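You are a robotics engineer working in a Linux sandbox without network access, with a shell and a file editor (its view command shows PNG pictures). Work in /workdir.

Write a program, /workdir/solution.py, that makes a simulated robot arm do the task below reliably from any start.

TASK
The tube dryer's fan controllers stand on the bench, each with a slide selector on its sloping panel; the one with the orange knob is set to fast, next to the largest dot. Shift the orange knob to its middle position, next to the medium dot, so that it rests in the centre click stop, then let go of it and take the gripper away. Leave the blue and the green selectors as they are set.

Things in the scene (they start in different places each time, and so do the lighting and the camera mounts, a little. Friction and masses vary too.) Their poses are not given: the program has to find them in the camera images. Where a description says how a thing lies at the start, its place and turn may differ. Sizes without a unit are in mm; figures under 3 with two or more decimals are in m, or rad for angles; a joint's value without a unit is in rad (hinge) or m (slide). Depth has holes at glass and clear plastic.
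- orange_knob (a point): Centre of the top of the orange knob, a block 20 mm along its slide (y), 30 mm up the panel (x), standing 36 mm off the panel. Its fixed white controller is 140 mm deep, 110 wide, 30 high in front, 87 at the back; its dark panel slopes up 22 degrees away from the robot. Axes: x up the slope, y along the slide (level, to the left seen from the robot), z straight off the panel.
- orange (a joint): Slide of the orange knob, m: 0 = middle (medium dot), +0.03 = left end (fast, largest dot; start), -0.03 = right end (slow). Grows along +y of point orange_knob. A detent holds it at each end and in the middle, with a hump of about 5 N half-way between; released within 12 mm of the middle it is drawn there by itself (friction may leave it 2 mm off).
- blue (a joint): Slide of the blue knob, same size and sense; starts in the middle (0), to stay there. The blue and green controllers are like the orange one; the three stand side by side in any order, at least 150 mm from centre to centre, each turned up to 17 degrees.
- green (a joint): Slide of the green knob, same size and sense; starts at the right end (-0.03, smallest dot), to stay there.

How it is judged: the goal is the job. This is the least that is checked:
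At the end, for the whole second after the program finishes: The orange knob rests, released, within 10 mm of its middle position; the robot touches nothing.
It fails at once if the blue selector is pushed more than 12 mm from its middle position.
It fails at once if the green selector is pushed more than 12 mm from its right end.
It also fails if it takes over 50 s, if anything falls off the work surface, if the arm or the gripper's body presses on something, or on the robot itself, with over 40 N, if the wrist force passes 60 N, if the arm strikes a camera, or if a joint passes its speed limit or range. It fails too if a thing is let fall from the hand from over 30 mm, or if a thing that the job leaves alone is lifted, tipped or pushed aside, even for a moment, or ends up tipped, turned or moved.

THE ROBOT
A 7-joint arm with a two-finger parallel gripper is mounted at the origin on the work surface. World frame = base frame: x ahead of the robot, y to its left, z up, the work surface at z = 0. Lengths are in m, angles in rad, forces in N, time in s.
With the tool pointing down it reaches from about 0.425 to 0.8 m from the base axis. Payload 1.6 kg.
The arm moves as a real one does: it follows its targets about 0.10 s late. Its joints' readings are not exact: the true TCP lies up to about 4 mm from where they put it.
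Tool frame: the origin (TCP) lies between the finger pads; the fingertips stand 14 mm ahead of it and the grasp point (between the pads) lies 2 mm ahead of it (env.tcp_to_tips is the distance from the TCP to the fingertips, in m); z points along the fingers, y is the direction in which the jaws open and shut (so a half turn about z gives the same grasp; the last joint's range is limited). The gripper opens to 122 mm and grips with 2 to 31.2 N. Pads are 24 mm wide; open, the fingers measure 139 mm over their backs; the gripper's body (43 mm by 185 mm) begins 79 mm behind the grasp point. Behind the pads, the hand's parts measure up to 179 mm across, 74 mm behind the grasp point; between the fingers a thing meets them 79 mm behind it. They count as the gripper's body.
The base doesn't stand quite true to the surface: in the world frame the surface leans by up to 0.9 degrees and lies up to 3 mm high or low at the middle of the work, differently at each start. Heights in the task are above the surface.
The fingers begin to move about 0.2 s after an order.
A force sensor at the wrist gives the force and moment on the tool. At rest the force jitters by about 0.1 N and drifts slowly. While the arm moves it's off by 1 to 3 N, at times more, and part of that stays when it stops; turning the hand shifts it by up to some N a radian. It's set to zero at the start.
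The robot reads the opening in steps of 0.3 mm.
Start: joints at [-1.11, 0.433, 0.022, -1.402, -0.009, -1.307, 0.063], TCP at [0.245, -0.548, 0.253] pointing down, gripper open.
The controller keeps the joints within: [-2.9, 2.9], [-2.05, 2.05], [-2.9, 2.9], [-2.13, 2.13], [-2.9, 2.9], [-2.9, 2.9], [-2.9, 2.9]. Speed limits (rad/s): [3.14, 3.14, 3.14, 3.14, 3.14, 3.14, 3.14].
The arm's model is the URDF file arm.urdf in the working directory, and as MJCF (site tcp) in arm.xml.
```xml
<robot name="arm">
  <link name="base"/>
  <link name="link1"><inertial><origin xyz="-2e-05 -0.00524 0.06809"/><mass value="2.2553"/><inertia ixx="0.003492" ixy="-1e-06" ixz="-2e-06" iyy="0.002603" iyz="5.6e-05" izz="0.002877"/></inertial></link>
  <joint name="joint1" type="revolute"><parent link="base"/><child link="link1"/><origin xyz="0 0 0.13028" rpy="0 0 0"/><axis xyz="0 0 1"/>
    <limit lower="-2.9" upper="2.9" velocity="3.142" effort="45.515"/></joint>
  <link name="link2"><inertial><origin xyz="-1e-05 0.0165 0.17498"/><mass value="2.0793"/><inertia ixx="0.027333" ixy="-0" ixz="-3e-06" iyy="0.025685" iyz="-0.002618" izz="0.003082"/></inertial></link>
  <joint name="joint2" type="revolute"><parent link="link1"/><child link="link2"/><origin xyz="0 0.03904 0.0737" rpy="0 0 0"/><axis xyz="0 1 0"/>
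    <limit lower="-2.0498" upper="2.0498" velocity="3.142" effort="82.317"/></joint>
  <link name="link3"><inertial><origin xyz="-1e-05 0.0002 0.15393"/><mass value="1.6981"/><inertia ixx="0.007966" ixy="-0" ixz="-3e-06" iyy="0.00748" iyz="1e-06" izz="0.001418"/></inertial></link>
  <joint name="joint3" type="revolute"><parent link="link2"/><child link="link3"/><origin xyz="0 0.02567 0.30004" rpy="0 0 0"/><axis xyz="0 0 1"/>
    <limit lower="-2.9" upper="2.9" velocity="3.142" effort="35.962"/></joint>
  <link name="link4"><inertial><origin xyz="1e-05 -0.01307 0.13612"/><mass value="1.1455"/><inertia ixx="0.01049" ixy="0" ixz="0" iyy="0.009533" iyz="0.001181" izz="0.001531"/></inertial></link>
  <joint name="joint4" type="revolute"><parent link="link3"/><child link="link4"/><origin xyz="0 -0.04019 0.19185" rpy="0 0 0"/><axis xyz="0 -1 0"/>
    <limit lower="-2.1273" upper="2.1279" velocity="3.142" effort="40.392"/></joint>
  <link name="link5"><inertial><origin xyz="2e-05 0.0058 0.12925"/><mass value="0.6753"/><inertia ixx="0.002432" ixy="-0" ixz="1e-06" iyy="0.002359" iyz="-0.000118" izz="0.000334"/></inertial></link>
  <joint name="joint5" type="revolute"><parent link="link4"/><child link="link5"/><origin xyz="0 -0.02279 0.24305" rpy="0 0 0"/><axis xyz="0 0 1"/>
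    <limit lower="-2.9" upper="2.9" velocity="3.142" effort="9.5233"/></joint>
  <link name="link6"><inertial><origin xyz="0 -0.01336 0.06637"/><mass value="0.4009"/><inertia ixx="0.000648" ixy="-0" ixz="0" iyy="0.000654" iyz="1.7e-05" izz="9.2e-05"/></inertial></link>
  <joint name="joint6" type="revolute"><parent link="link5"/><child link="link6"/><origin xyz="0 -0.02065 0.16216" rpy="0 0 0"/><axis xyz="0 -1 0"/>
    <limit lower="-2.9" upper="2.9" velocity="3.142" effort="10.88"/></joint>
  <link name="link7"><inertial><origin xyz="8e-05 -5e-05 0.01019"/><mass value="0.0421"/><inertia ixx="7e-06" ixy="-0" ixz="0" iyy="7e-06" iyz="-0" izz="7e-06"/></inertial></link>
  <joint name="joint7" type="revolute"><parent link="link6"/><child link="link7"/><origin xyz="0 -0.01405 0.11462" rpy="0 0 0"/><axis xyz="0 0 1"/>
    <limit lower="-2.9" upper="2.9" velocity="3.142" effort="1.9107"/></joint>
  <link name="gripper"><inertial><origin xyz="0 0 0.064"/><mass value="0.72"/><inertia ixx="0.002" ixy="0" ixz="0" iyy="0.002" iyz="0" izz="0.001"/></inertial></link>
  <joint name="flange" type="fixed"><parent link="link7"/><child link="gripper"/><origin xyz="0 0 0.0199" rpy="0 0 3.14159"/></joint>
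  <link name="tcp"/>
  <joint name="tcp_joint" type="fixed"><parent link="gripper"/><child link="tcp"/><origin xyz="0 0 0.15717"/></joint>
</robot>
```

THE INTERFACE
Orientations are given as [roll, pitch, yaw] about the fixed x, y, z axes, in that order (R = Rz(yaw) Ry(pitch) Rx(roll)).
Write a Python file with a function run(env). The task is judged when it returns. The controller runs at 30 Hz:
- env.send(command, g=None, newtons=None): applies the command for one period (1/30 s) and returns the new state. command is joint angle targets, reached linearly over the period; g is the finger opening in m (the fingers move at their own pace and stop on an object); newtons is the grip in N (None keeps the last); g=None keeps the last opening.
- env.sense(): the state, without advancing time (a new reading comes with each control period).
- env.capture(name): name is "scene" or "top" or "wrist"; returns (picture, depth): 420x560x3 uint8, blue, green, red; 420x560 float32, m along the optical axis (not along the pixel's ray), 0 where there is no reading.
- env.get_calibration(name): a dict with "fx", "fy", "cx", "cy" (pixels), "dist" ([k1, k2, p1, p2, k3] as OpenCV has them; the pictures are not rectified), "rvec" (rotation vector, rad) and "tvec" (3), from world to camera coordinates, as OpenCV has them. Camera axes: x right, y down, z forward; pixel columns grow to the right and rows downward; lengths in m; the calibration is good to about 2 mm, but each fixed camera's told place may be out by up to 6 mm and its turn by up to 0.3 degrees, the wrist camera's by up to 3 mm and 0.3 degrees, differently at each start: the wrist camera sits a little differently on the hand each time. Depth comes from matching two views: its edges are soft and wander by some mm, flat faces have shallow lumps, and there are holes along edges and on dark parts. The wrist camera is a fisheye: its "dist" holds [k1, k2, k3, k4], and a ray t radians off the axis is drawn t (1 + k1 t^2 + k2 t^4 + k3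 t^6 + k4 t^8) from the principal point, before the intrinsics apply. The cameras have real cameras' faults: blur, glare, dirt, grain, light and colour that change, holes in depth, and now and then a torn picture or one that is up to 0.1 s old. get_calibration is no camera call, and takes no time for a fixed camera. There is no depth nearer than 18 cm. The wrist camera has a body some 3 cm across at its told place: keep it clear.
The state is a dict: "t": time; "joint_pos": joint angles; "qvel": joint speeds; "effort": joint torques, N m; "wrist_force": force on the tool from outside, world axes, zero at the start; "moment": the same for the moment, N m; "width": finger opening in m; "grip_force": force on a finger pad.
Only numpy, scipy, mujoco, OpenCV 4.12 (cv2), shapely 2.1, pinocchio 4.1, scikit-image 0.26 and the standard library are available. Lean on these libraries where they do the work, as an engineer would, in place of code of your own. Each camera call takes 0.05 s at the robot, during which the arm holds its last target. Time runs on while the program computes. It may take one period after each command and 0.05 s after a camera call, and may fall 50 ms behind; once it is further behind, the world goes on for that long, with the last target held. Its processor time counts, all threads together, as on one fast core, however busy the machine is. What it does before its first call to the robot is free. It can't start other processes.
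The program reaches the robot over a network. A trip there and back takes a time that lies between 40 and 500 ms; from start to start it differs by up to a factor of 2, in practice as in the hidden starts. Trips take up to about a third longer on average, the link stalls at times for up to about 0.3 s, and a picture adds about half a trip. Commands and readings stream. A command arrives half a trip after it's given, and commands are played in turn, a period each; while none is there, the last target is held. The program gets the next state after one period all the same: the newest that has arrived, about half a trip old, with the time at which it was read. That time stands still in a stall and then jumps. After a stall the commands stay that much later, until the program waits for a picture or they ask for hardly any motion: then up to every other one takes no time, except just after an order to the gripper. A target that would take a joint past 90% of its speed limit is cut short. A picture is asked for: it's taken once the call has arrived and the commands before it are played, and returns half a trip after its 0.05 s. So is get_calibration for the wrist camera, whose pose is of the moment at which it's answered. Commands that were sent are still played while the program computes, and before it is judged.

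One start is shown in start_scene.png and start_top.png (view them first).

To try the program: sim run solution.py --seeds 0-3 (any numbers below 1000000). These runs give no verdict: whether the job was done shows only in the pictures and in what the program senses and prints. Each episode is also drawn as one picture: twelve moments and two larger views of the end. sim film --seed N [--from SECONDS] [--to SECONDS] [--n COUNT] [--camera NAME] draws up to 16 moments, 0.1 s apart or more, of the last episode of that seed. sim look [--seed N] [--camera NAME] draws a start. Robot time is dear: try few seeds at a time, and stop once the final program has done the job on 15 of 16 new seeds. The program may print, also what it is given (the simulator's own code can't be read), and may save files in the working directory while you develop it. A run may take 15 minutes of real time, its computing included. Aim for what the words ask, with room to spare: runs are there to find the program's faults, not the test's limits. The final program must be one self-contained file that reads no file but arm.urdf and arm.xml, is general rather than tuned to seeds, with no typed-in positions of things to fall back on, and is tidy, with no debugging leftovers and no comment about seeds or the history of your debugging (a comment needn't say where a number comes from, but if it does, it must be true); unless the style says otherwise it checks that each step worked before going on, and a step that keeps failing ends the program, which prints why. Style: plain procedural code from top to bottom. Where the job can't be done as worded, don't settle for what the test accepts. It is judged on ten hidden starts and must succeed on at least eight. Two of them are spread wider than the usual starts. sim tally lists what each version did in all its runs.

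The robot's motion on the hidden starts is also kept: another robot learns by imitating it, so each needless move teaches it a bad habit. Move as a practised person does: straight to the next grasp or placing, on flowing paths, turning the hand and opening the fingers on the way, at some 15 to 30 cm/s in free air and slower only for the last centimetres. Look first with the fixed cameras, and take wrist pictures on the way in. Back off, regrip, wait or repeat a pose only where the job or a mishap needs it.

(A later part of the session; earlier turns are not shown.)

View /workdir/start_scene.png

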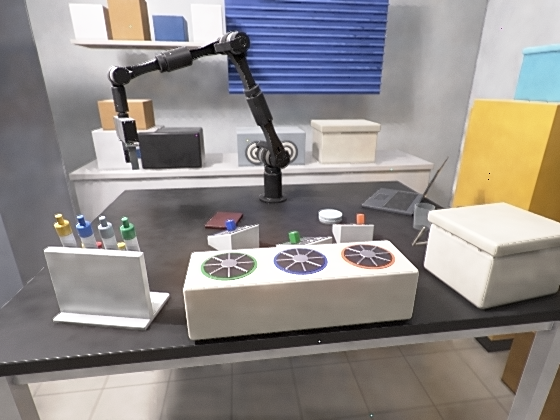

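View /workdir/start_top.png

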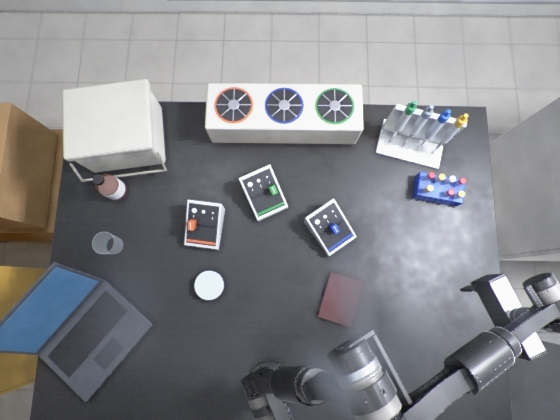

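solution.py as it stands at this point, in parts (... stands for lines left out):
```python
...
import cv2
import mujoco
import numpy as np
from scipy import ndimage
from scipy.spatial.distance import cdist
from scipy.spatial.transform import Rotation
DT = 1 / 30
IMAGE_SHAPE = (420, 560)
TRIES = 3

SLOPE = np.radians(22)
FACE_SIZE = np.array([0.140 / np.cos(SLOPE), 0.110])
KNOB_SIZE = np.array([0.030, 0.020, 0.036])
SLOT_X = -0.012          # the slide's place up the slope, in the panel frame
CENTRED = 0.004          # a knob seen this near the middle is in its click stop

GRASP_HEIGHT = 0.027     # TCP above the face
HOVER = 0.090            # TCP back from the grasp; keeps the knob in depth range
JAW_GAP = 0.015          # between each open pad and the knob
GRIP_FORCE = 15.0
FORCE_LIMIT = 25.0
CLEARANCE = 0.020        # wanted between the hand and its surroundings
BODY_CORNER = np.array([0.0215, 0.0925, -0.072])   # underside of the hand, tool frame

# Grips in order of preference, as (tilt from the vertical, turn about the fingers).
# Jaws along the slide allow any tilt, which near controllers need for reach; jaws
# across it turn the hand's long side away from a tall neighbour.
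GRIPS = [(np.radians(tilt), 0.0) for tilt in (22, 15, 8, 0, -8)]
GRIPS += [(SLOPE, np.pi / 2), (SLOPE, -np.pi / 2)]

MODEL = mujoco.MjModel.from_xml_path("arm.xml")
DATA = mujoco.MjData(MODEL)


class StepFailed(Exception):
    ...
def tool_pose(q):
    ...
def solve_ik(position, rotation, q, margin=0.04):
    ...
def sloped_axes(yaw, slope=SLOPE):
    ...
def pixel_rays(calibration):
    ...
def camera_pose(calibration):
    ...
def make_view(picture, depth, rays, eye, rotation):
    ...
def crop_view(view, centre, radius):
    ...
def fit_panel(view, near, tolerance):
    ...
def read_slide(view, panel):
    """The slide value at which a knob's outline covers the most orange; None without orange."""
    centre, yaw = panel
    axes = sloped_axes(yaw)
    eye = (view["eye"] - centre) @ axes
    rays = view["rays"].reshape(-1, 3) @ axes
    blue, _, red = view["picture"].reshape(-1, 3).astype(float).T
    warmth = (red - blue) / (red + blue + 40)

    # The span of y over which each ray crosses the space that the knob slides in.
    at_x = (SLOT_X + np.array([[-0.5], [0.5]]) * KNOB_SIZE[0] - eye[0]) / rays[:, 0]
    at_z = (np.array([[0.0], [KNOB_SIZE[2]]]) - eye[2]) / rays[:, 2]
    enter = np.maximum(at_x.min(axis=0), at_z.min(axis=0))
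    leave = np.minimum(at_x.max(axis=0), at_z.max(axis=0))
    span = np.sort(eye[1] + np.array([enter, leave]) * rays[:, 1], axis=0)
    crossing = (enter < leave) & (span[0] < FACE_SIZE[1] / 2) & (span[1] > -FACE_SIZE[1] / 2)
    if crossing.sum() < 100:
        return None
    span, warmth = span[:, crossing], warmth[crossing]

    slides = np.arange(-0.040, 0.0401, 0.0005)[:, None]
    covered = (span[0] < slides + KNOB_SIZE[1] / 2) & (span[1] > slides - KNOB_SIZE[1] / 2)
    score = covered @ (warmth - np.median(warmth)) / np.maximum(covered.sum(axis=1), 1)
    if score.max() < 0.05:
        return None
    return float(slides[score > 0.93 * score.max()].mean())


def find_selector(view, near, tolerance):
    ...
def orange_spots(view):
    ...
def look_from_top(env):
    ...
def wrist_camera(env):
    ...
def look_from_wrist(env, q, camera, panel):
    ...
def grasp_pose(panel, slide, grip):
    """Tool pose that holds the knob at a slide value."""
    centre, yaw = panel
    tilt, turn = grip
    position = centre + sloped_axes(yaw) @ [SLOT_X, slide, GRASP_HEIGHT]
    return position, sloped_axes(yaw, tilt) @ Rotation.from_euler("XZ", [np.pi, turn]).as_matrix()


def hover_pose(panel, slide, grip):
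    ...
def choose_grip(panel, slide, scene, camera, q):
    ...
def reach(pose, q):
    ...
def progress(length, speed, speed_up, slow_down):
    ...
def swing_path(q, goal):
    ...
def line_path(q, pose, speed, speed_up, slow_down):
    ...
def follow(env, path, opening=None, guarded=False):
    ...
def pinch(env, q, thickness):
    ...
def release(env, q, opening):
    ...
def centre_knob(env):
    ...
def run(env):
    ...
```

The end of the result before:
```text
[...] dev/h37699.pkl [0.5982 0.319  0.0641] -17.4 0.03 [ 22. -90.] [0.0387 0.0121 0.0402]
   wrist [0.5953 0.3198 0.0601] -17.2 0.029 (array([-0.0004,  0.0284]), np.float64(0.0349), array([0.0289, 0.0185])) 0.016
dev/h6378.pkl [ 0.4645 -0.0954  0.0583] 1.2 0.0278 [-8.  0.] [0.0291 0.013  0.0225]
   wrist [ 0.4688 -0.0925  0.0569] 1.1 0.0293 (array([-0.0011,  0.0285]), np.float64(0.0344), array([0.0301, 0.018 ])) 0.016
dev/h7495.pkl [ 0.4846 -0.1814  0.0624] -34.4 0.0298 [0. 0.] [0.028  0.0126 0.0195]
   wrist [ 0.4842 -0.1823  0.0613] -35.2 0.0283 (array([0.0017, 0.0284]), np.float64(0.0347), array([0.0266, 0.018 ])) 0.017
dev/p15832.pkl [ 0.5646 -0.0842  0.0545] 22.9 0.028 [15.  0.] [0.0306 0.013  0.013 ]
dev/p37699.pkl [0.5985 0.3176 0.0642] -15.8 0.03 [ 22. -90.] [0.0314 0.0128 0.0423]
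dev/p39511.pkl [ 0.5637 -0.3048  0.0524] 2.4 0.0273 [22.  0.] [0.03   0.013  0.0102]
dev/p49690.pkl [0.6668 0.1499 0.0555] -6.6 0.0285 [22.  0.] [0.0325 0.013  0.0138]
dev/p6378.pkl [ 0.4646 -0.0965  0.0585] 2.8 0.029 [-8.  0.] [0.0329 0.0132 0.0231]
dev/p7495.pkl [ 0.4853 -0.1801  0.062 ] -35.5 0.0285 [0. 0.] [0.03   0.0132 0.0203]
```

```bash
cd /workdir; python - <<'E'
s=open('solution.py').read()
s=s.replace("SLOT_X = -0.012          # the slide's place up the slope, in the panel frame\n","")
s=s.replace("(SLOT_X + np.array([[-0.5], [0.5]])","(np.array([[-0.5], [0.5]])").replace("[SLOT_X, slide","[0.0, slide")
s=s.replace("[(SLOPE, np.pi / 2), (SLOPE, -np.pi / 2)]","[(SLOPE, -np.pi / 2), (SLOPE, np.pi / 2)]")
open('solution.py','w').write(s)
E
cat > dev/wrap.py <<'E'

import pickle
_run=run
class Log:
    def __init__(s,e): s.e=e;s.L=[];s.C=[]
    def send(s,q,g=None,newtons=None):
        st=s.e.send(q,g=g,newtons=newtons);s.L.append((np.array(q),g,st));return st
    def sense(s): return s.e.sense()
    def get_calibration(s,n): return s.e.get_calibration(n)
    def capture(s,n):
        r=s.e.capture(n);s.C.append((n,r,s.e.sense()));return r
_fs=find_selector
def find_selector(v,n,t):
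    r=_fs(v,n,t)
    print('  sel',t,None if r is None else (r[0][0].round(4),np.degrees(r[0][1]).round(1),round(r[1],4)));return r
_cg=choose_grip
def choose_grip(*a):
    g=_cg(*a);print('  grip',np.degrees(g));return g
def run(env):
    l=Log(env);_run(l)
    k=abs(int(env.get_calibration('top')['tvec'][0]*1e6));print('log',k)
    pickle.dump((l.L,l.C),open('/workdir/dev/log%d.pkl'%k,'wb'))
E
cat solution.py dev/wrap.py > dev/t.py; sim run dev/t.py --seeds 1-3
cat > dev/pl.py <<'E'
import sys;sys.path.insert(0,'.')
import pickle,numpy as np,solution as S
np.set_printoptions(precision=1,suppress=True,linewidth=160)
L,C=pickle.load(open('dev/log%s.pkl'%sys.argv[1],'rb'))
pf,R=S.tool_pose(L[-1][0]);t0=C[1][2]['t']-.9
for q,g,s in [l for l in L if l[2]['t']>t0][::3]:
    print('%.2f'%s['t'],(S.tool_pose(q)[0]-pf)@R*1e3,(S.tool_pose(s['joint_pos'])[0]-pf)@R*1e3,g,'%.1f %.1f'%(s['width']*1e3,s['grip_force']),s['wrist_force']@R)
E
python dev/pl.py 15832;python dev/pl.py 37699
```

```text
seed 1: ran (21.77 s)
  peaks (forces smoothed over 0.04 s; joint_speed as a share of its limit): {'wrist_N': 29.68, 'joint_speed': 0.34}
  printed:
      sel 0.008 (array([ 0.5646, -0.0842,  0.0545]), np.float64(22.9), 0.0288)
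      grip [22.  0.]
      sel 0.004 (array([ 0.5715, -0.0947,  0.0593]), np.float64(21.5), 0.0298)
      sel 0.004 (array([ 0.5713, -0.0925,  0.0598]), np.float64(20.9), 0.0255)
      sel 0.004 (array([ 0.5718, -0.0914,  0.06  ]), np.float64(21.5), 0.0258)
      sel 0.004 (array([ 0.5718, -0.0908,  0.0603]), np.float64(21.6), 0.0258)
    stopped: after 3 tries the knob is +25.8 mm from the middle
    log 15832
seed 2: ran (21.58 s, 0.07 s of it while the program computed)
  peaks (forces smoothed over 0.04 s; joint_speed as a share of its limit): {'wrist_N': 18.46, 'joint_speed': 0.55}
  printed:
      sel 0.008 (array([0.5985, 0.3176, 0.0642]), np.float64(-15.8), 0.029)
      grip [ 22. -90.]
      sel 0.004 (array([0.5975, 0.3178, 0.0606]), np.float64(-17.5), 0.0285)
      sel 0.004 (array([0.5973, 0.3179, 0.0616]), np.float64(-16.8), 0.0278)
      sel 0.004 (array([0.5974, 0.3188, 0.0616]), np.float64(-17.2), 0.0275)
      sel 0.004 (array([0.5975, 0.3184, 0.0617]), np.float64(-17.0), 0.0278)
    stopped: after 3 tries the knob is +27.8 mm from the middle
    log 37699
seed 3: ran (19.92 s, 0.06 s of it while the program computed)
  peaks (forces smoothed over 0.04 s; joint_speed as a share of its limit): {'wrist_N': 21.85, 'joint_speed': 0.27}
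  printed:
      sel 0.008 None
      sel 0.008 (array([ 0.4646, -0.0965,  0.0585]), np.float64(2.8), 0.0298)
      grip [-8.  0.]
      sel 0.004 (array([ 0.4682, -0.0926,  0.0564]), np.float64(1.0), 0.0288)
      sel 0.004 (array([ 0.4698, -0.0909,  0.0575]), np.float64(1.5), 0.0253)
      sel 0.004 (array([ 0.4698, -0.0912,  0.0579]), np.float64(1.2), 0.0258)
      sel 0.004 (array([ 0.47  , -0.0895,  0.0576]), np.float64(1.6), 0.0258)
    stopped: after 3 tries the knob is +25.8 mm from the middle
    log 6378
seed 1 drawn, picture: /workdir/pics/film_13_1.png
seed 2 drawn, picture: /workdir/pics/film_13_2.png
seed 3 drawn, picture: /workdir/pics/film_13_3.png
3 run
3.64 [ -6.5 -37.    3.3] [-16.1  -1.5  -8.5] 0.05 49.9 0.0 [ 1.4 -2.5  2.3]
3.74 [ -6.5 -37.    3.3] [-11.1 -18.3  -3.7] None 49.9 0.0 [ 2.3 -3.3  0.1]
3.80 [ -6.5 -37.    3.3] [ -8.7 -26.   -1.5] None 49.9 0.0 [ 2.3 -3.5 -0. ]
4.59 [ -6.3 -36.6   4.7] [ -6.1 -37.6   3.2] None 49.9 0.0 [ 0.8 -3.8 -0.2]
4.67 [ -5.1 -34.2  12.6] [ -6.1 -37.5   3.2] None 49.9 0.0 [ 0.7 -3.6 -0.2]
4.77 [ -3.3 -30.3  27.1] [ -6.1 -37.5   3.2] None 49.9 0.0 [ 1.  -4.  -0.2]
4.87 [ -1.9 -27.5  43. ] [ -6.1 -37.5   3.2] None 49.9 0.0 [ 1.  -3.7 -0.2]
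5.01 [ -1.6 -26.8  58.5] [ -6.  -37.4   3.2] None 49.9 0.0 [ 0.8 -3.9 -0.4]
5.12 [ -1.6 -26.8  71.9] [ -5.8 -37.2   3.2] None 49.9 0.0 [ 0.9 -3.9 -0.6]
5.22 [ -1.6 -26.8  81.7] [ -4.7 -35.2   6.6] None 49.9 0.0 [ 1.9 -4.3 -1. ]
5.33 [ -1.6 -26.8  87.5] [ -5.7 -31.1  20.6] None 49.9 0.0 [ 0.6 -3.6 -1.9]
5.42 [ -1.6 -26.8  89.8] [ -6.6 -27.7  36.8] None 49.9 0.0 [ 0.4 -3.1  0.6]
5.44 [ -1.6 -26.8  90.1] [ -6.5 -27.   39.4] None 49.9 0.0 [ 1.4 -3.3  0.1]
5.53 [ -1.6 -26.8  90.1] [ -6.6 -24.6  53.5] 0.0 49.9 0.0 [ 2.  -3.3 -0.7]
5.62 [ -1.6 -26.8  90.1] [ -6.8 -23.2  65.2] 0.0 49.9 0.0 [ 1.1 -4.5 -0.2]
5.69 [ -1.6 -26.8  90.1] [ -6.7 -22.5  74.1] 0.0 49.9 0.0 [ 0.5 -3.2  0.2]
5.91 [ -1.6 -26.8  90.1] [ -3.2 -25.4  88.3] 0.0 49.9 0.0 [ 0.8 -4.4 -0. ]
6.01 [ -1.6 -26.8  90.1] [ -2.2 -26.2  89.7] 0.0 49.9 0.0 [ 0.9 -3.8 -0.7]
6.11 [ -1.6 -26.8  90.1] [ -1.6 -26.7  89.9] 0.0 49.9 0.0 [ 1.2 -4.  -0.6]
6.22 [ -1.6 -26.8  90.1] [ -1.4 -27.   89.9] 0.0 40.8 0.0 [ 1.1 -3.9 -0.6]
6.29 [ -1.6 -26.8  90.1] [ -1.4 -27.   90. ] 0.0 28.6 0.0 [ 1.  -3.8 -0.5]
6.39 [ -1.6 -26.8  90.1] [ -1.4 -25.7  89.9] None 19.9 15.0 [ 1.2 -2.9 -0.8]
6.52 [ -1.6 -25.6  90.1] [ -1.4 -25.8  89.9] None 19.9 15.0 [ 0.8 -2.3  0.6]
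6.62 [ -1.6 -21.7  90.1] [ -1.4 -25.8  89.9] None 19.9 15.0 [ 1.1 -2.5  0.2]
6.72 [ -1.6 -15.8  90.1] [ -1.4 -25.9  89.9] None 19.9 15.0 [ 0.9 -2.1  0.4]
6.82 [-1.6 -9.8 90.1] [ -1.4 -25.9  89.9] None 19.9 15.0 [ 1.1 -2.1  0.8]
6.92 [-1.6 -4.  90.1] [ -1.4 -25.9  89.9] None 19.9 15.0 [ 1.1 -2.2  0.6]
7.03 [-1.6  0.4 90.1] [ -1.4 -25.9  89.9] None 19.9 15.0 [ 0.8 -3.5 -2.4]
7.12 [-1.6  2.5 90.1] [ -1.4 -25.6  90.1] None 19.9 15.0 [-0.4 -7.3 -8.9]
7.20 [-1.6  2.9 90.1] [ -1.3 -25.3  90.1] None 19.9 15.0 [ -2.6  -8.7 -13.5]
7.30 [-1.6  2.9 90.1] [ -1.3 -24.6  90.3] 0.05 19.9 15.0 [ -2.4 -12.5 -17.1]
7.41 [-1.6  2.9 90.1] [ -1.3 -23.5  90.5] 0.05 20.2 14.9 [ -2.4 -16.2 -22.6]
7.48 [-1.6  2.9 90.1] [ -1.3 -22.6  90.6] 0.05 20.2 14.8 [ -2.5 -18.5 -24. ]
7.57 [-1.6  2.9 90.1] [ -1.3 -21.5  90.7] 0.05 20.2 14.7 [ -3.1 -19.3 -25.4]
7.71 [-1.6  2.9 90.1] [ -1.3 -19.8  90.7] 0.05 20.2 14.7 [ -2.7 -18.4 -24.5]
7.81 [-1.6  2.9 90.1] [ -1.3 -18.8  90.7] 0.05 20.2 14.7 [ -2.7 -17.6 -23.9]
7.91 [-1.6  2.9 90.1] [ -1.3 -18.   90.7] 0.05 20.2 14.7 [ -2.8 -16.4 -22.8]
8.02 [-1.6  2.9 90.1] [  0.  -11.4  92.7] 0.05 33.9 1.4 [-0.5 -7.1 -0.6]
8.12 [-1.6  2.9 89.2] [ 1.4 -5.1 92.1] None 47.5 0.5 [ 1.3 -4.5 -0.2]
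8.22 [-1.6  2.9 83.6] [ 1.3 -4.2 92. ] None 49.6 0.6 [ 0.5 -5.4  0.7]
8.32 [-1.6  2.9 71.2] [ 0.8 -4.  92.1] None 49.9 1.4 [ 0.5 -6.6 -1.1]
8.39 [-1.6  2.9 54.1] [ 0.7 -3.9 92. ] None 49.9 2.2 [ 1.5 -7.7 -0.1]
8.49 [-1.6  2.9 36.1] [ 0.7 -3.9 92. ] None 49.9 2.8 [ 2.1 -9.2  0.1]
8.62 [-1.6  2.9 19. ] [ 0.5 -3.8 92. ] None 49.9 2.9 [ 3.2 -9.7  1.8]
8.68 [-1.6  2.9  6.6] [-0.5 -3.8 90.6] None 49.9 2.3 [ 3.4 -8.2  4.9]
8.78 [-1.6  2.9  1. ] [-2.7 -3.6 80.7] None 49.9 2.3 [ 1.9 -7.9  5.6]
8.88 [-1.6  2.9  0.1] [-2.6 -0.5 63.8] None 49.9 0.0 [ 0.6 -2.7  0.7]
8.98 [-1.6  2.9  0.1] [-5.   9.3 41.9] None 49.9 0.0 [ 0.7 -2.9 -0.6]
9.09 [-1.6  2.9  0.1] [-8.5 14.1 21.7] None 49.9 0.0 [-0.1 -2.8 -0.5]
9.87 [-1.6  1.9  1.4] [-1.4  3.2  0.1] None 49.9 0.0 [ 1.2 -3.5 -0.7]
9.97 [-1.3 -4.3  9.1] [-1.3  3.1  0. ] None 49.9 0.0 [ 1.1 -3.7 -0.6]
10.05 [ -1.  -14.4  23.1] [-1.3  3.   0. ] None 49.9 0.0 [ 1.2 -3.7 -0.7]
10.15 [ -0.7 -22.1  38.4] [-1.3  3.   0. ] None 49.9 0.0 [ 1.1 -3.6 -0.7]
10.25 [ -0.6 -25.   53.6] [-1.3  3.   0. ] None 49.9 0.0 [ 1.1 -3.5 -0.6]
10.35 [ -0.6 -24.9  67.5] [-0.7  3.1  0.2] None 49.9 0.0 [ 1.  -3.3 -0.8]
10.47 [ -0.6 -24.9  78.5] [-0.5  2.4  3.6] None 49.9 0.0 [ 1.1 -2.2 -1.9]
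10.55 [ -0.6 -24.8  85.6] [ 1.  -8.  15.2] None 49.9 0.0 [-0.  -2.1  0.1]
10.65 [ -0.6 -24.8  89.1] [  5.3 -22.5  31.5] None 49.9 0.0 [ 1.1 -3.2  0.3]
10.78 [ -0.6 -24.8  89.9] [  6.1 -27.9  51.9] None 49.9 0.0 [ 1.6 -5.2  0.1]
10.88 [ -0.6 -24.8  89.9] [  5.1 -27.3  65.2] 0.0 49.9 0.0 [ 0.6 -3.5 -0.3]
10.96 [ -0.6 -24.8  89.9] [  3.9 -27.1  74.3] 0.0 49.9 0.0 [ 2.  -3.9 -1.9]
11.08 [ -0.6 -24.8  89.9] [  2.  -26.6  84.8] 0.0 49.9 0.0 [ 0.7 -3.8 -1.6]
11.18 [ -0.6 -24.8  89.9] [  1.1 -26.2  88.7] 0.0 49.9 0.0 [ 1.4 -3.6 -0.5]
11.28 [ -0.6 -24.8  89.9] [  0.6 -25.5  89.5] 0.0 49.9 0.0 [ 1.3 -3.5 -0.5]
11.38 [ -0.6 -24.8  89.9] [  0.1 -25.1  89.7] 0.0 49.9 0.0 [ 1.5 -3.3 -0.5]
11.45 [ -0.6 -24.8  89.9] [  0.1 -25.   89.8] 0.0 49.9 0.0 [ 1.3 -3.2 -0.4]
11.55 [ -0.6 -24.8  89.9] [ -0.  -24.9  89.8] 0.0 42.2 0.0 [ 1.5 -3.2 -0.6]
11.68 [ -0.6 -24.8  89.9] [ -0.5 -25.   89.9] 0.0 19.9 16.7 [ 1.3 -1.4 -2.2]
11.74 [ -0.6 -24.3  89.9] [ -0.5 -25.   89.9] None 19.9 15.0 [ 1.5 -3.2 -0.4]
11.82 [ -0.6 -21.3  89.9] [ -0.5 -25.   89.9] None 19.9 15.0 [ 1.2 -3.2 -0.8]
11.96 [ -0.7 -15.8  89.9] [ -0.5 -25.   89.9] None 19.9 15.0 [ 1.3 -3.4 -0.8]
12.06 [-0.7 -9.8 89.9] [ -0.5 -25.   89.9] None 19.9 15.0 [ 1.4 -3.5 -0.8]
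12.16 [-0.8 -4.4 89.9] [ -0.5 -25.   89.9] None 19.9 15.0 [ 1.5 -3.4 -0.8]
12.26 [-0.8 -0.8 89.8] [ -0.5 -25.   89.9] None 19.9 15.0 [ 1.6 -4.1 -3.4]
12.36 [-0.8  0.6 89.8] [ -0.5 -25.   90. ] None 19.9 15.0 [ 2.4 -5.6 -7.9]
12.45 [-0.8  0.7 89.8] [ -0.5 -24.6  90.1] 0.05 19.9 15.0 [  3.4 -10.5 -12.8]
12.55 [-0.8  0.7 89.8] [ -0.4 -23.9  90.2] 0.05 19.9 15.0 [  3.4 -14.1 -17.9]
12.68 [-0.8  0.7 89.8] [ -0.5 -23.1  90.3] 0.05 19.9 15.0 [  3.2 -15.9 -19.3]
12.76 [-0.8  0.7 89.8] [ -0.5 -22.3  90.4] 0.05 19.9 15.0 [  2.5 -18.3 -22.5]
12.85 [-0.8  0.7 89.8] [ -0.5 -21.3  90.4] 0.05 19.9 14.9 [  2.7 -19.4 -23. ]
12.99 [-0.8  0.7 89.8] [ -0.5 -19.7  90.4] 0.05 20.2 14.9 [  2.5 -18.5 -22.6]
13.09 [-0.8  0.7 89.8] [ -0.5 -18.8  90.4] 0.05 19.9 14.9 [  2.4 -18.4 -21.4]
13.17 [-0.8  0.7 89.8] [ -0.6 -16.5  91.7] 0.05 24.4 4.2 [  2.9 -12.6  -8.9]
13.27 [-0.8  0.7 89.6] [-0.7 -8.2 92. ] None 41.2 0.3 [ 3.5 -4.6  0. ]
13.38 [-0.8  0.7 85.9] [-1.6 -4.7 91.6] None 49.2 0.4 [ 2.  -5.1 -0.4]
13.47 [-0.9  0.6 75.8] [-1.6 -4.3 91.7] None 49.9 1.5 [ 2.4 -6.4 -0.7]
13.57 [-0.8  0.5 59.8] [-1.6 -4.2 91.7] None 49.9 2.1 [ 2.6 -7.8 -0.4]
13.64 [-0.8  0.5 41.8] [-1.6 -4.2 91.7] None 49.9 2.5 [ 2.6 -8.5  0.1]
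13.74 [-0.8  0.4 24.1] [-1.7 -4.2 91.7] None 49.9 2.7 [ 3.  -8.8  0.6]
13.84 [-0.9  0.3  9.7] [-1.8 -4.2 91.6] None 49.9 2.4 [ 4.4 -8.4  3.6]
13.94 [-0.8  0.3  1.9] [-4.5 -4.1 87.2] None 49.9 2.3 [ 1.9 -8.5  4.4]
14.01 [-0.8  0.3 -0.1] [-5.3 -4.  80. ] None 49.9 2.2 [ 1.6 -6.8  4.9]
14.11 [-0.8  0.3 -0.1] [-4.3 -0.1 61.8] None 49.9 0.0 [ 2.2 -3.1 -0.2]
14.29 [-0.8  0.3 -0.1] [-10.5  12.9  23.8] None 49.9 0.0 [ 0.6 -3.4 -1.9]
15.08 [-0.8  0.   0.2] [-1.   0.3 -0. ] None 49.9 0.0 [ 1.2 -3.4 -0.6]
15.22 [-0.7 -3.9  5.4] [-0.9  0.1 -0.1] None 49.9 0.0 [ 1.1 -3.4 -0.5]
15.32 [ -0.4 -12.7  17.8] [-0.8  0.1 -0.1] None 49.9 0.0 [ 1.2 -3.6 -0.3]
15.39 [ -0.1 -21.1  33.2] [-0.8  0.1 -0.1] None 49.9 0.0 [ 1.1 -3.4 -0.5]
15.49 [ -0.  -25.4  48.5] [-0.8  0.1 -0.1] None 49.9 0.0 [ 1.2 -3.4 -0.5]
15.59 [  0.  -25.7  63.2] [-0.8  0.  -0. ] None 49.9 0.0 [ 0.8 -3.3 -0.5]
15.73 [ -0.  -25.7  75.3] [2.2 1.4 1.5] None 49.9 0.0 [ 1.8 -3.9 -0.9]
15.82 [ -0.  -25.7  83.8] [ 1.6 -7.9 13.2] None 49.9 0.0 [ 0.1 -3.4  1. ]
15.87 [ -0.  -25.7  88.3] [  3.5 -14.3  18.9] None 49.9 0.0 [ 0.1 -3.4 -1.3]
15.97 [  0.  -25.7  89.9] [  7.6 -27.2  34.3] None 49.9 0.0 [ 3.4 -5.7 -1.3]
16.11 [  0.  -25.7  90. ] [  6.8 -29.5  55.7] 0.0 49.9 0.0 [-0.6 -2.9 -0.3]
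16.19 [  0.  -25.7  90. ] [  6.2 -30.   67.5] 0.0 49.9 0.0 [ 1.  -4.2  0. ]
16.29 [  0.  -25.7  90. ] [  4.1 -29.1  78.7] 0.0 49.9 0.0 [ 1.8 -4.  -0.3]
16.39 [  0.  -25.7  90. ] [  2.7 -28.4  85.9] 0.0 49.9 0.0 [ 1.5 -3.6 -0.1]
16.49 [  0.  -25.7  90. ] [  1.8 -27.5  89.2] 0.0 49.9 0.0 [ 0.9 -3.7 -0.3]
16.60 [  0.  -25.7  90. ] [  1.1 -26.7  89.9] 0.0 49.9 0.0 [ 1.1 -3.7 -0.5]
16.71 [  0.  -25.7  90. ] [  0.8 -26.4  89.9] 0.0 49.2 0.0 [ 1.1 -3.8 -0.6]
16.81 [  0.  -25.7  90. ] [  0.6 -26.3  89.9] 0.0 34.9 0.0 [ 1.2 -3.8 -0.7]
16.93 [  0.  -25.7  90. ] [  0.5 -25.1  89.8] None 19.9 15.0 [ 2.2 -2.6  1.6]
17.02 [ -0.  -24.6  90. ] [  0.5 -25.1  89.8] None 19.9 15.0 [ 1.9 -2.4  0.6]
17.11 [ -0.  -20.6  90. ] [  0.5 -25.2  89.8] None 19.9 15.0 [ 1.8 -2.9 -0.5]
17.20 [ -0.  -14.7  90. ] [  0.5 -25.2  89.8] None 19.9 15.0 [ 1.9 -2.7  0.1]
17.30 [-0.  -8.8 90. ] [  0.5 -25.3  89.8] None 19.9 15.0 [ 2.  -3.   0.2]
17.42 [-0.  -3.8 90. ] [  0.5 -25.3  89.8] None 19.9 15.0 [ 2.1 -2.8  0.4]
17.52 [-0.  -0.9 90. ] [  0.5 -25.3  89.8] None 19.9 15.0 [ 2.5 -2.6  0.5]
17.62 [ 0.  0. 90.] [  0.4 -25.3  89.9] None 19.9 15.0 [ 3.1 -3.7 -4.2]
17.70 [ 0.  0. 90.] [  0.5 -25.1  89.9] 0.05 19.9 15.0 [ 4.1 -7.5 -6.8]
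17.77 [ 0.  0. 90.] [  0.4 -24.8  90. ] 0.05 19.9 15.0 [  4.2 -10.8 -10.6]
17.88 [ 0.  0. 90.] [  0.4 -23.9  90.2] 0.05 19.9 15.0 [  5.  -15.5 -16.4]
17.98 [ 0.  0. 90.] [  0.4 -22.8  90.3] 0.05 20.2 14.9 [  3.5 -18.5 -19.7]
18.12 [ 0.  0. 90.] [  0.4 -21.   90.4] 0.05 20.2 14.8 [  3.4 -19.4 -21.8]
18.23 [ 0.  0. 90.] [  0.4 -19.8  90.4] 0.05 20.2 14.8 [  3.  -18.4 -21.1]
18.32 [ 0.  0. 90.] [  0.4 -18.9  90.4] 0.05 20.2 14.8 [  3.1 -17.4 -19.6]
18.43 [ 0.  0. 90.] [  0.1 -12.8  91.7] 0.05 32.5 2.4 [ 3.2 -8.2 -2. ]
18.52 [-0.   0.  89.1] [-1.3 -5.8 91.5] None 47.1 0.7 [ 2.1 -4.9 -0.9]
18.62 [-0.  -0.  83.5] [-1.5 -4.7 91.5] None 49.6 1.2 [ 2.2 -5.7 -0.5]
18.73 [ 0.  -0.  71.1] [-1.5 -4.5 91.5] None 49.9 1.9 [ 2.3 -7.  -0.8]
18.82 [ 0. -0. 54.] [-1.4 -4.4 91.5] None 49.9 2.4 [ 2.1 -8.1 -1. ]
18.91 [ 0. -0. 36.] [-1.4 -4.4 91.5] None 49.9 2.7 [ 1.7 -8.7 -1.2]
19.01 [ 0.  -0.  18.8] [-1.4 -4.4 91.5] None 49.9 2.9 [ 2.  -9.  -1.2]
19.08 [-0.  -0.   6.5] [-1.4 -4.3 91.5] None 49.9 2.9 [ 2.6 -9.  -0.3]
19.18 [-0.  -0.   0.8] [-2.3 -4.3 89.9] None 49.9 2.1 [ 2.4 -7.6  4.3]
19.31 [0. 0. 0.] [-4.4 -4.1 75.4] None 49.9 2.2 [ 1.7 -7.2  4.5]
19.43 [0. 0. 0.] [-4.2  5.7 49.3] None 49.9 0.0 [ 2.  -3.1 -0.9]
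19.53 [0. 0. 0.] [-8.6 12.  29.4] None 49.9 0.0 [ 0.6 -1.8 -0.2]
5.03 [21.7  7.  -0.5] [-34.   61.1   6.7] 0.06 60.0 0.0 [ 2.5 -4.9 -0. ]
5.13 [25.8  2.9 -1.8] [-29.9  58.2   7.5] 0.06 60.0 0.0 [ 0.7 -1.5 -0.3]
5.22 [27.   1.7 -2.2] [-24.   50.5   7. ] 0.06 60.0 0.0 [-1.   0.5  1.7]
5.34 [27.1  1.6 -2.2] [ 6.5 25.1 -0.6] None 60.0 0.0 [ 1.9 -2.   0. ]
5.42 [27.1  1.6 -2.2] [18.6 14.  -3.9] None 60.0 0.0 [ 2.8 -4.  -1.5]
5.96 [27.1  1.6 -2.2] [26.8  1.9 -2.2] None 60.0 0.0 [ 0.9 -1.9 -0.6]
6.08 [27.1  1.5  0.9] [27.1  1.6 -2.2] None 60.0 0.0 [ 0.8 -1.6 -0.9]
6.17 [27.3  1.  11.5] [26.9  1.7 -2.2] None 60.0 0.0 [ 0.9 -1.5 -0.8]
6.28 [27.5  0.5 27.1] [27.   1.6 -2.1] None 60.0 0.0 [ 0.7 -1.6 -0.5]
6.36 [27.7  0.1 43.1] [27.2  1.8 -1.7] None 60.0 0.0 [ 0.8 -1.8 -0.7]
6.45 [27.7  0.1 58.8] [28.6  0.9  2.4] None 60.0 0.0 [ 0.9 -0.7 -1.5]
6.55 [27.7  0.1 72.3] [29.6 -0.7 14.3] None 60.0 0.0 [ 1.3 -0.8  0.1]
6.63 [27.6  0.1 82.4] [28.9 -1.2 27.9] None 60.0 0.0 [-0.6 -2.5 -0.4]
6.78 [27.6  0.1 88.3] [28.5 -1.2 50.9] None 60.0 0.0 [ 2.1 -1.4  0.3]
6.88 [27.6  0.1 90.7] [27.8 -0.7 65.9] None 60.0 0.0 [ 1.  -0.2 -1.6]
6.97 [27.6  0.1 91. ] [26.4  0.6 75.4] None 60.0 0.0 [-0.2 -2.  -0.4]
7.08 [27.6  0.1 91. ] [26.3  1.2 84.4] 0.0 60.0 0.0 [ 0.8 -1.8 -0.3]
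7.17 [27.6  0.1 91. ] [26.1  1.2 89. ] 0.0 60.0 0.0 [ 1.2 -1.2 -0.2]
7.26 [27.6  0.1 91. ] [26.2  1.5 91. ] 0.0 60.0 0.0 [ 0.6 -1.8 -0.6]
7.36 [27.6  0.1 91. ] [26.6  1.4 91.2] 0.0 60.0 0.0 [ 1.1 -2.1 -0.7]
7.47 [27.6  0.1 91. ] [27.   1.  91.1] 0.0 60.0 0.0 [ 1.  -1.9 -0.5]
7.57 [27.6  0.1 91. ] [27.5  0.5 90.8] 0.0 50.6 0.0 [ 0.9 -1.8 -0.7]
7.62 [27.6  0.1 91. ] [27.8  0.2 90.7] 0.0 41.9 0.0 [ 0.6 -1.5 -0.6]
7.72 [27.6  0.1 91. ] [28.3 -0.4 90.5] None 30.0 15.0 [ 0.4 -1.7  1. ]
7.83 [26.5  0.1 91. ] [28.3 -0.3 90.5] None 30.0 15.0 [ 0.8 -2.4 -0.4]
7.97 [22.5  0.  91. ] [28.3 -0.3 90.5] None 30.0 15.0 [ 0.5 -1.8 -0.8]
8.07 [16.6  0.  91. ] [28.3 -0.3 90.5] None 30.0 15.0 [ 0.7 -2.1 -1.6]
8.18 [10.6 -0.  91. ] [28.3 -0.4 90.5] None 30.0 15.0 [ 0.5 -1.7 -1.9]
8.28 [ 5. -0. 91.] [28.3 -0.4 90.6] None 30.0 15.0 [ 0.9 -1.3 -4. ]
8.36 [ 1.1 -0.1 91. ] [28.2 -0.4 90.7] None 30.0 15.0 [ 1.3 -0.8 -9.8]
8.47 [-0.7 -0.1 91. ] [27.9 -0.5 90.7] None 30.0 15.0 [ 5.1  1.1 -7.2]
8.55 [-0.9 -0.1 91. ] [27.5 -0.5 90.7] None 30.0 15.0 [10.4  1.9 -2.9]
8.66 [-0.9 -0.1 91. ] [26.6 -0.5 90.6] 0.06 30.0 15.0 [15.1  3.4  2.3]
8.76 [-0.9 -0.1 91. ] [25.7 -0.5 90.6] 0.06 30.0 15.0 [17.1  3.2  5.3]
8.88 [-0.9 -0.1 91. ] [24.6 -0.5 90.6] 0.06 30.0 15.0 [17.6  3.6  5.4]
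8.97 [-0.9 -0.1 91. ] [23.9 -0.5 90.6] 0.06 30.0 15.0 [17.2  3.4  5.1]
9.08 [-0.9 -0.1 91. ] [23.1 -0.5 90.6] 0.06 30.0 15.0 [16.   3.4  4. ]
9.17 [-0.9 -0.1 91. ] [ 3.5 -4.1 95. ] 0.06 39.4 0.0 [-3.7 -0.9  0.6]
9.22 [-0.9 -0.1 90.1] [-3.8 -3.4 98.7] None 49.6 0.0 [-0.7 -0.7  2.7]
9.31 [-0.9 -0.1 84.5] [-6.4  0.7 97.7] None 58.3 0.0 [-0.2 -0.  -0.5]
9.45 [-0.8 -0.1 72.1] [-2.4 -1.4 94.3] None 60.0 0.0 [ 1.  -1.3 -0.5]
9.55 [-0.8 -0.1 55. ] [-0.1 -2.5 92.3] None 60.0 0.0 [ 1.3 -2.1 -0.1]
9.62 [-0.8 -0.1 37. ] [-1.9 -0.8 92. ] None 60.0 0.0 [-0.4 -1.7 -0.3]
9.77 [-0.7 -0.1 19.9] [-5.9  2.1 86.7] None 60.0 0.0 [ 0.5 -1.9  0.8]
9.88 [-0.7 -0.1  7.5] [-8.2  2.9 74.3] None 60.0 0.0 [ 0.  -2.3 -0.4]
9.96 [-0.7 -0.1  1.9] [-4.3  0.5 64.6] None 60.0 0.0 [ 0.3 -1.4  0.4]
10.08 [-0.7 -0.1  1. ] [-2.6 -0.9 42.4] None 60.0 0.0 [ 0.5 -1.4 -0.5]
10.18 [-0.7 -0.1  1. ] [-0.6 -1.6 25. ] None 60.0 0.0 [ 0.5 -1.4 -0.7]
10.28 [-0.7 -0.1  1. ] [ 1.8 -2.9  9.7] None 60.0 0.0 [ 0.7 -1.8 -0.6]
10.80 [ 0.3 -0.1  2.3] [-0.2 -0.8  0.4] None 60.0 0.0 [ 0.7 -1.4 -0.4]
10.84 [ 6.4 -0.1 10. ] [-0.  -0.9  0.4] None 60.0 0.0 [ 0.4 -1.5 -0.2]
10.94 [16.4 -0.  23.9] [-0.  -0.8  0.4] None 60.0 0.0 [ 0.5 -1.6 -0.2]
11.07 [24.  -0.  39.2] [-0.4 -0.3  0.6] None 60.0 0.0 [ 0.4 -1.6 -0.4]
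11.17 [26.7 -0.  54.4] [0.5 0.8 0.1] None 60.0 0.0 [ 0.9 -2.  -0.6]
11.29 [26.7 -0.  68.2] [8.  2.7 6.7] None 60.0 0.0 [ 1.  -2.1 -1.8]
11.40 [26.8 -0.  79. ] [17.4  1.6 23.6] None 60.0 0.0 [ 0.1 -1.1 -1.1]
11.51 [26.8 -0.  85.9] [25.5  0.4 40.6] None 60.0 0.0 [ 1.7 -1.8 -0.3]
11.59 [26.8  0.  89.2] [27.2 -0.2 53.8] None 60.0 0.0 [ 1.4 -1.6  0.7]
11.64 [26.8  0.  90. ] [27.7  0.5 61. ] None 60.0 0.0 [ 0.7 -2.2  0.5]
11.74 [26.8  0.  90. ] [28.4  1.5 73.1] 0.0 60.0 0.0 [ 1.8 -1.3 -0.8]
11.88 [26.8  0.  90. ] [28.5  2.1 83.9] 0.0 60.0 0.0 [ 0.8 -1.  -0.3]
11.97 [26.8  0.  90. ] [27.6  1.6 88.2] 0.0 60.0 0.0 [ 1.2 -1.1 -0.5]
12.11 [26.8  0.  90. ] [27.4  1.  89.5] 0.0 60.0 0.0 [ 0.9 -1.6 -0.1]
12.13 [26.8  0.  90. ] [27.4  0.8 89.5] 0.0 60.0 0.0 [ 0.9 -1.4  0.1]
12.30 [26.8  0.  90. ] [27.8 -0.2 89.4] 0.0 47.8 0.0 [ 0.8 -1.3 -0.3]
12.40 [26.8  0.  90. ] [27.6 -0.3 89.5] 0.0 30.0 16.3 [ 0.7 -2.2 -2. ]
12.50 [26.3  0.  90. ] [27.6 -0.3 89.5] None 30.0 15.0 [ 0.7 -1.6  0. ]
12.57 [23.3  0.  90. ] [27.6 -0.3 89.5] None 30.0 15.0 [ 0.8 -1.4 -0.1]
12.62 [17.8  0.1 90. ] [27.6 -0.3 89.5] None 30.0 15.0 [ 0.7 -1.3 -0.4]
12.81 [11.8  0.1 90. ] [27.7 -0.3 89.5] None 30.0 15.0 [ 0.6 -1.4 -1.4]
12.91 [ 6.   0.1 90. ] [27.6 -0.4 89.5] None 30.0 15.0 [ 1.  -0.8 -3. ]
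13.01 [ 1.6  0.2 90. ] [27.5 -0.4 89.7] None 30.0 15.0 [  1.5  -0.3 -10.3]
13.10 [-0.5  0.2 90. ] [27.3 -0.5 89.6] None 30.0 15.0 [ 4.9  0.7 -7.8]
13.20 [-0.9  0.2 90. ] [26.7 -0.5 89.6] None 30.0 15.0 [ 9.1  1.9 -3.5]
13.26 [-0.9  0.2 90. ] [26.1 -0.5 89.6] 0.06 30.0 15.0 [12.5  2.2 -1.7]
13.32 [-0.9  0.2 90. ] [25.6 -0.5 89.6] 0.06 30.0 15.0 [13.5  2.5  1.1]
13.47 [-0.9  0.2 90. ] [24.  -0.4 89.6] 0.06 30.0 15.0 [14.3  2.4  3. ]
13.58 [-0.9  0.2 90. ] [23.  -0.4 89.6] 0.06 30.0 15.0 [13.9  2.4  2.9]
13.69 [-0.9  0.2 90. ] [22.1 -0.4 89.6] 0.06 30.0 15.0 [13.5  2.7  2. ]
13.79 [-0.9  0.2 90. ] [ 0.3 -3.6 95.7] 0.06 42.2 0.0 [-0.3 -4.   0.6]
13.88 [-0.9  0.2 89.2] [-7.4  0.9 97.9] None 55.5 0.0 [ 0.3 -2.   0.7]
13.96 [-0.9  0.2 83.5] [-6.3  1.1 96.3] None 59.3 0.0 [ 1.8 -1.2 -0.4]
14.06 [-1.   0.2 71.2] [-3.4 -0.7 93.6] None 60.0 0.0 [ 0.6 -1.5 -0.6]
14.20 [-1.   0.2 54. ] [-2.8 -0.1 91.6] None 60.0 0.0 [ 0.1 -1.1 -0.5]
14.30 [-1.   0.2 36. ] [-5.1  2.2 90.2] None 60.0 0.0 [ 2.1 -1.7  0.4]
14.38 [-1.1  0.2 18.9] [-7.8  4.  85.6] None 60.0 0.0 [ 1.  -1.2  1.5]
14.50 [-1.1  0.2  6.5] [-7.8  2.2 70.2] None 60.0 0.0 [ 0.8 -1.6  0.3]
14.60 [-1.1  0.2  0.9] [-5.   0.3 51.3] None 60.0 0.0 [ 1.2 -2.  -1.4]
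14.64 [-1.1  0.2  0.1] [-3.5 -0.2 43. ] None 60.0 0.0 [ 2.1 -2.2 -1.6]
14.72 [-1.1  0.2  0.1] [-1.5 -1.9 28.4] None 60.0 0.0 [ 1.6 -1.2 -0.5]
14.90 [-1.1  0.2  0.1] [-0.3 -1.2  3.6] None 60.0 0.0 [ 0.6 -1.2 -0.9]
15.45 [-0.1  0.2  1.3] [-0.2 -0.8 -0.7] None 60.0 0.0 [ 1.1 -1.6 -0.6]
15.55 [6.2 0.1 9. ] [-0.5 -0.5 -0.6] None 60.0 0.0 [ 1.2 -1.7 -0.7]
15.64 [16.5  0.  22.9] [-0.7 -0.2 -0.4] None 60.0 0.0 [ 1.1 -1.7 -0.8]
15.78 [24.5 -0.  38.2] [-1.   0.2 -0.4] None 60.0 0.0 [ 1.1 -1.8 -0.7]
15.89 [27.5 -0.  53.3] [ 1.5  1.9 -0.4] None 60.0 0.0 [ 0.8 -1.2 -1.9]
15.99 [27.5 -0.  67.3] [9.3 3.2 9.5] None 60.0 0.0 [-0.7 -1.5 -0.9]
16.08 [27.5 -0.  78.3] [17.3  2.7 24.1] None 60.0 0.0 [ 1.5 -2.  -0.8]
16.18 [27.5 -0.  85.6] [24.6  1.7 38. ] None 60.0 0.0 [ 0.7 -2.4 -0.2]
16.27 [27.5 -0.  89.1] [28.   0.  53.2] None 60.0 0.0 [ 0.6 -1.8 -0. ]
16.38 [27.5  0.  90. ] [29.3  1.3 65.9] None 60.0 0.0 [ 0.8 -0.7 -0.7]
16.48 [27.5  0.  90. ] [29.9  1.6 76.9] 0.0 60.0 0.0 [ 0.4 -1.5  0.7]
16.58 [27.5  0.  90. ] [29.5  1.5 84.6] 0.0 60.0 0.0 [ 0.7 -1.6 -0.1]
16.68 [27.5  0.  90. ] [28.8  0.9 88.2] 0.0 60.0 0.0 [ 0.6 -2.1 -0.1]
16.78 [27.5  0.  90. ] [28.5  0.5 89.2] 0.0 60.0 0.0 [ 0.3 -1.8 -0.2]
16.79 [27.5  0.  90. ] [28.5  0.5 89.2] 0.0 60.0 0.0 [ 0.5 -1.7 -0.1]
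16.98 [27.5  0.  90. ] [28.2  0.  89.5] 0.0 54.4 0.0 [ 0.5 -1.5 -0.2]
17.08 [27.5  0.  90. ] [28.1 -0.2 89.5] 0.0 35.6 0.0 [ 1.  -1.8 -0.3]
17.18 [27.3  0.  90. ] [28.1 -0.3 89.5] None 30.0 15.0 [ 0.1 -2.4 -0.5]
17.27 [25.3 -0.  90. ] [28.2 -0.3 89.5] None 30.0 15.0 [ 0.7 -2.2 -0.3]
17.37 [20.5 -0.  90. ] [28.2 -0.3 89.5] None 30.0 15.0 [ 0.8 -2.3 -1. ]
17.45 [14.5 -0.  90. ] [28.2 -0.3 89.5] None 30.0 15.0 [ 0.6 -2.3 -1.3]
17.57 [ 8.5 -0.  90. ] [28.2 -0.3 89.6] None 30.0 15.0 [ 0.7 -1.8 -1.8]
17.69 [ 3.6 -0.  90. ] [28.1 -0.4 89.7] None 30.0 15.0 [ 1.2 -1.5 -9.8]
17.77 [ 0.8 -0.  90. ] [28.  -0.4 89.7] None 30.0 15.0 [ 3.  -1.6 -9.9]
17.89 [ 0.  0. 90.] [27.4 -0.5 89.7] None 30.0 15.0 [10.   0.2 -4.6]
17.99 [ 0.  0. 90.] [26.6 -0.5 89.7] 0.06 30.0 15.0 [14.5  1.8 -0.8]
18.09 [ 0.  0. 90.] [25.7 -0.4 89.6] 0.06 30.0 15.0 [17.   2.1  2.7]
18.10 [ 0.  0. 90.] [25.6 -0.4 89.6] 0.06 30.0 15.0 [17.3  1.8  2.8]
18.20 [ 0.  0. 90.] [24.7 -0.4 89.6] 0.06 30.0 15.0 [17.4  2.1  3. ]
18.39 [ 0.  0. 90.] [23.3 -0.4 89.7] 0.06 30.0 15.0 [16.1  1.9  1.9]
18.48 [ 0.  0. 90.] [ 7.1 -3.4 93.5] 0.06 36.6 0.6 [ 3.8 -1.6  0.5]
18.57 [ 0.  -0.  89.7] [-6.2  0.2 98.3] None 52.7 0.0 [ 2.1 -1.7  1.9]
18.65 [-0.  -0.  86.1] [-7.5  2.6 97. ] None 58.6 0.0 [-0.  -0.3 -0.5]
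18.76 [-0.  -0.  75.9] [-3.8  0.2 94.4] None 60.0 0.0 [ 1.2 -1.6 -0.4]
18.88 [ 0.   0.  59.9] [-1.4 -0.4 92.1] None 60.0 0.0 [ 1.5 -2.2  0.1]
18.97 [ 0.  0. 42.] [-4.   2.4 91.9] None 60.0 0.0 [ 1.4 -1.7  0.1]
18.97 [ 0.   0.  24.2] [-4.   2.4 91.9] None 60.0 0.0 [ 1.4 -1.7  0.1]
19.13 [-0.  -0.   9.9] [-8.2  4.7 85. ] None 60.0 0.0 [-0.1 -0.5  0.9]
19.20 [-0. -0.  2.] [-6.8  2.8 76.6] None 60.0 0.0 [-0.  -2.3 -0.3]
19.37 [0. 0. 0.] [ 1.5 -4.5 61.9] None 60.0 0.0 [ 2.1 -2.9  1.4]
19.41 [0. 0. 0.] [ 0.3 -4.4 56.4] None 60.0 0.0 [ 1.6 -3.   2.1]
19.59 [0. 0. 0.] [-1.2  0.2 23.1] None 60.0 0.0 [ 0.1 -2.   0.3]
```

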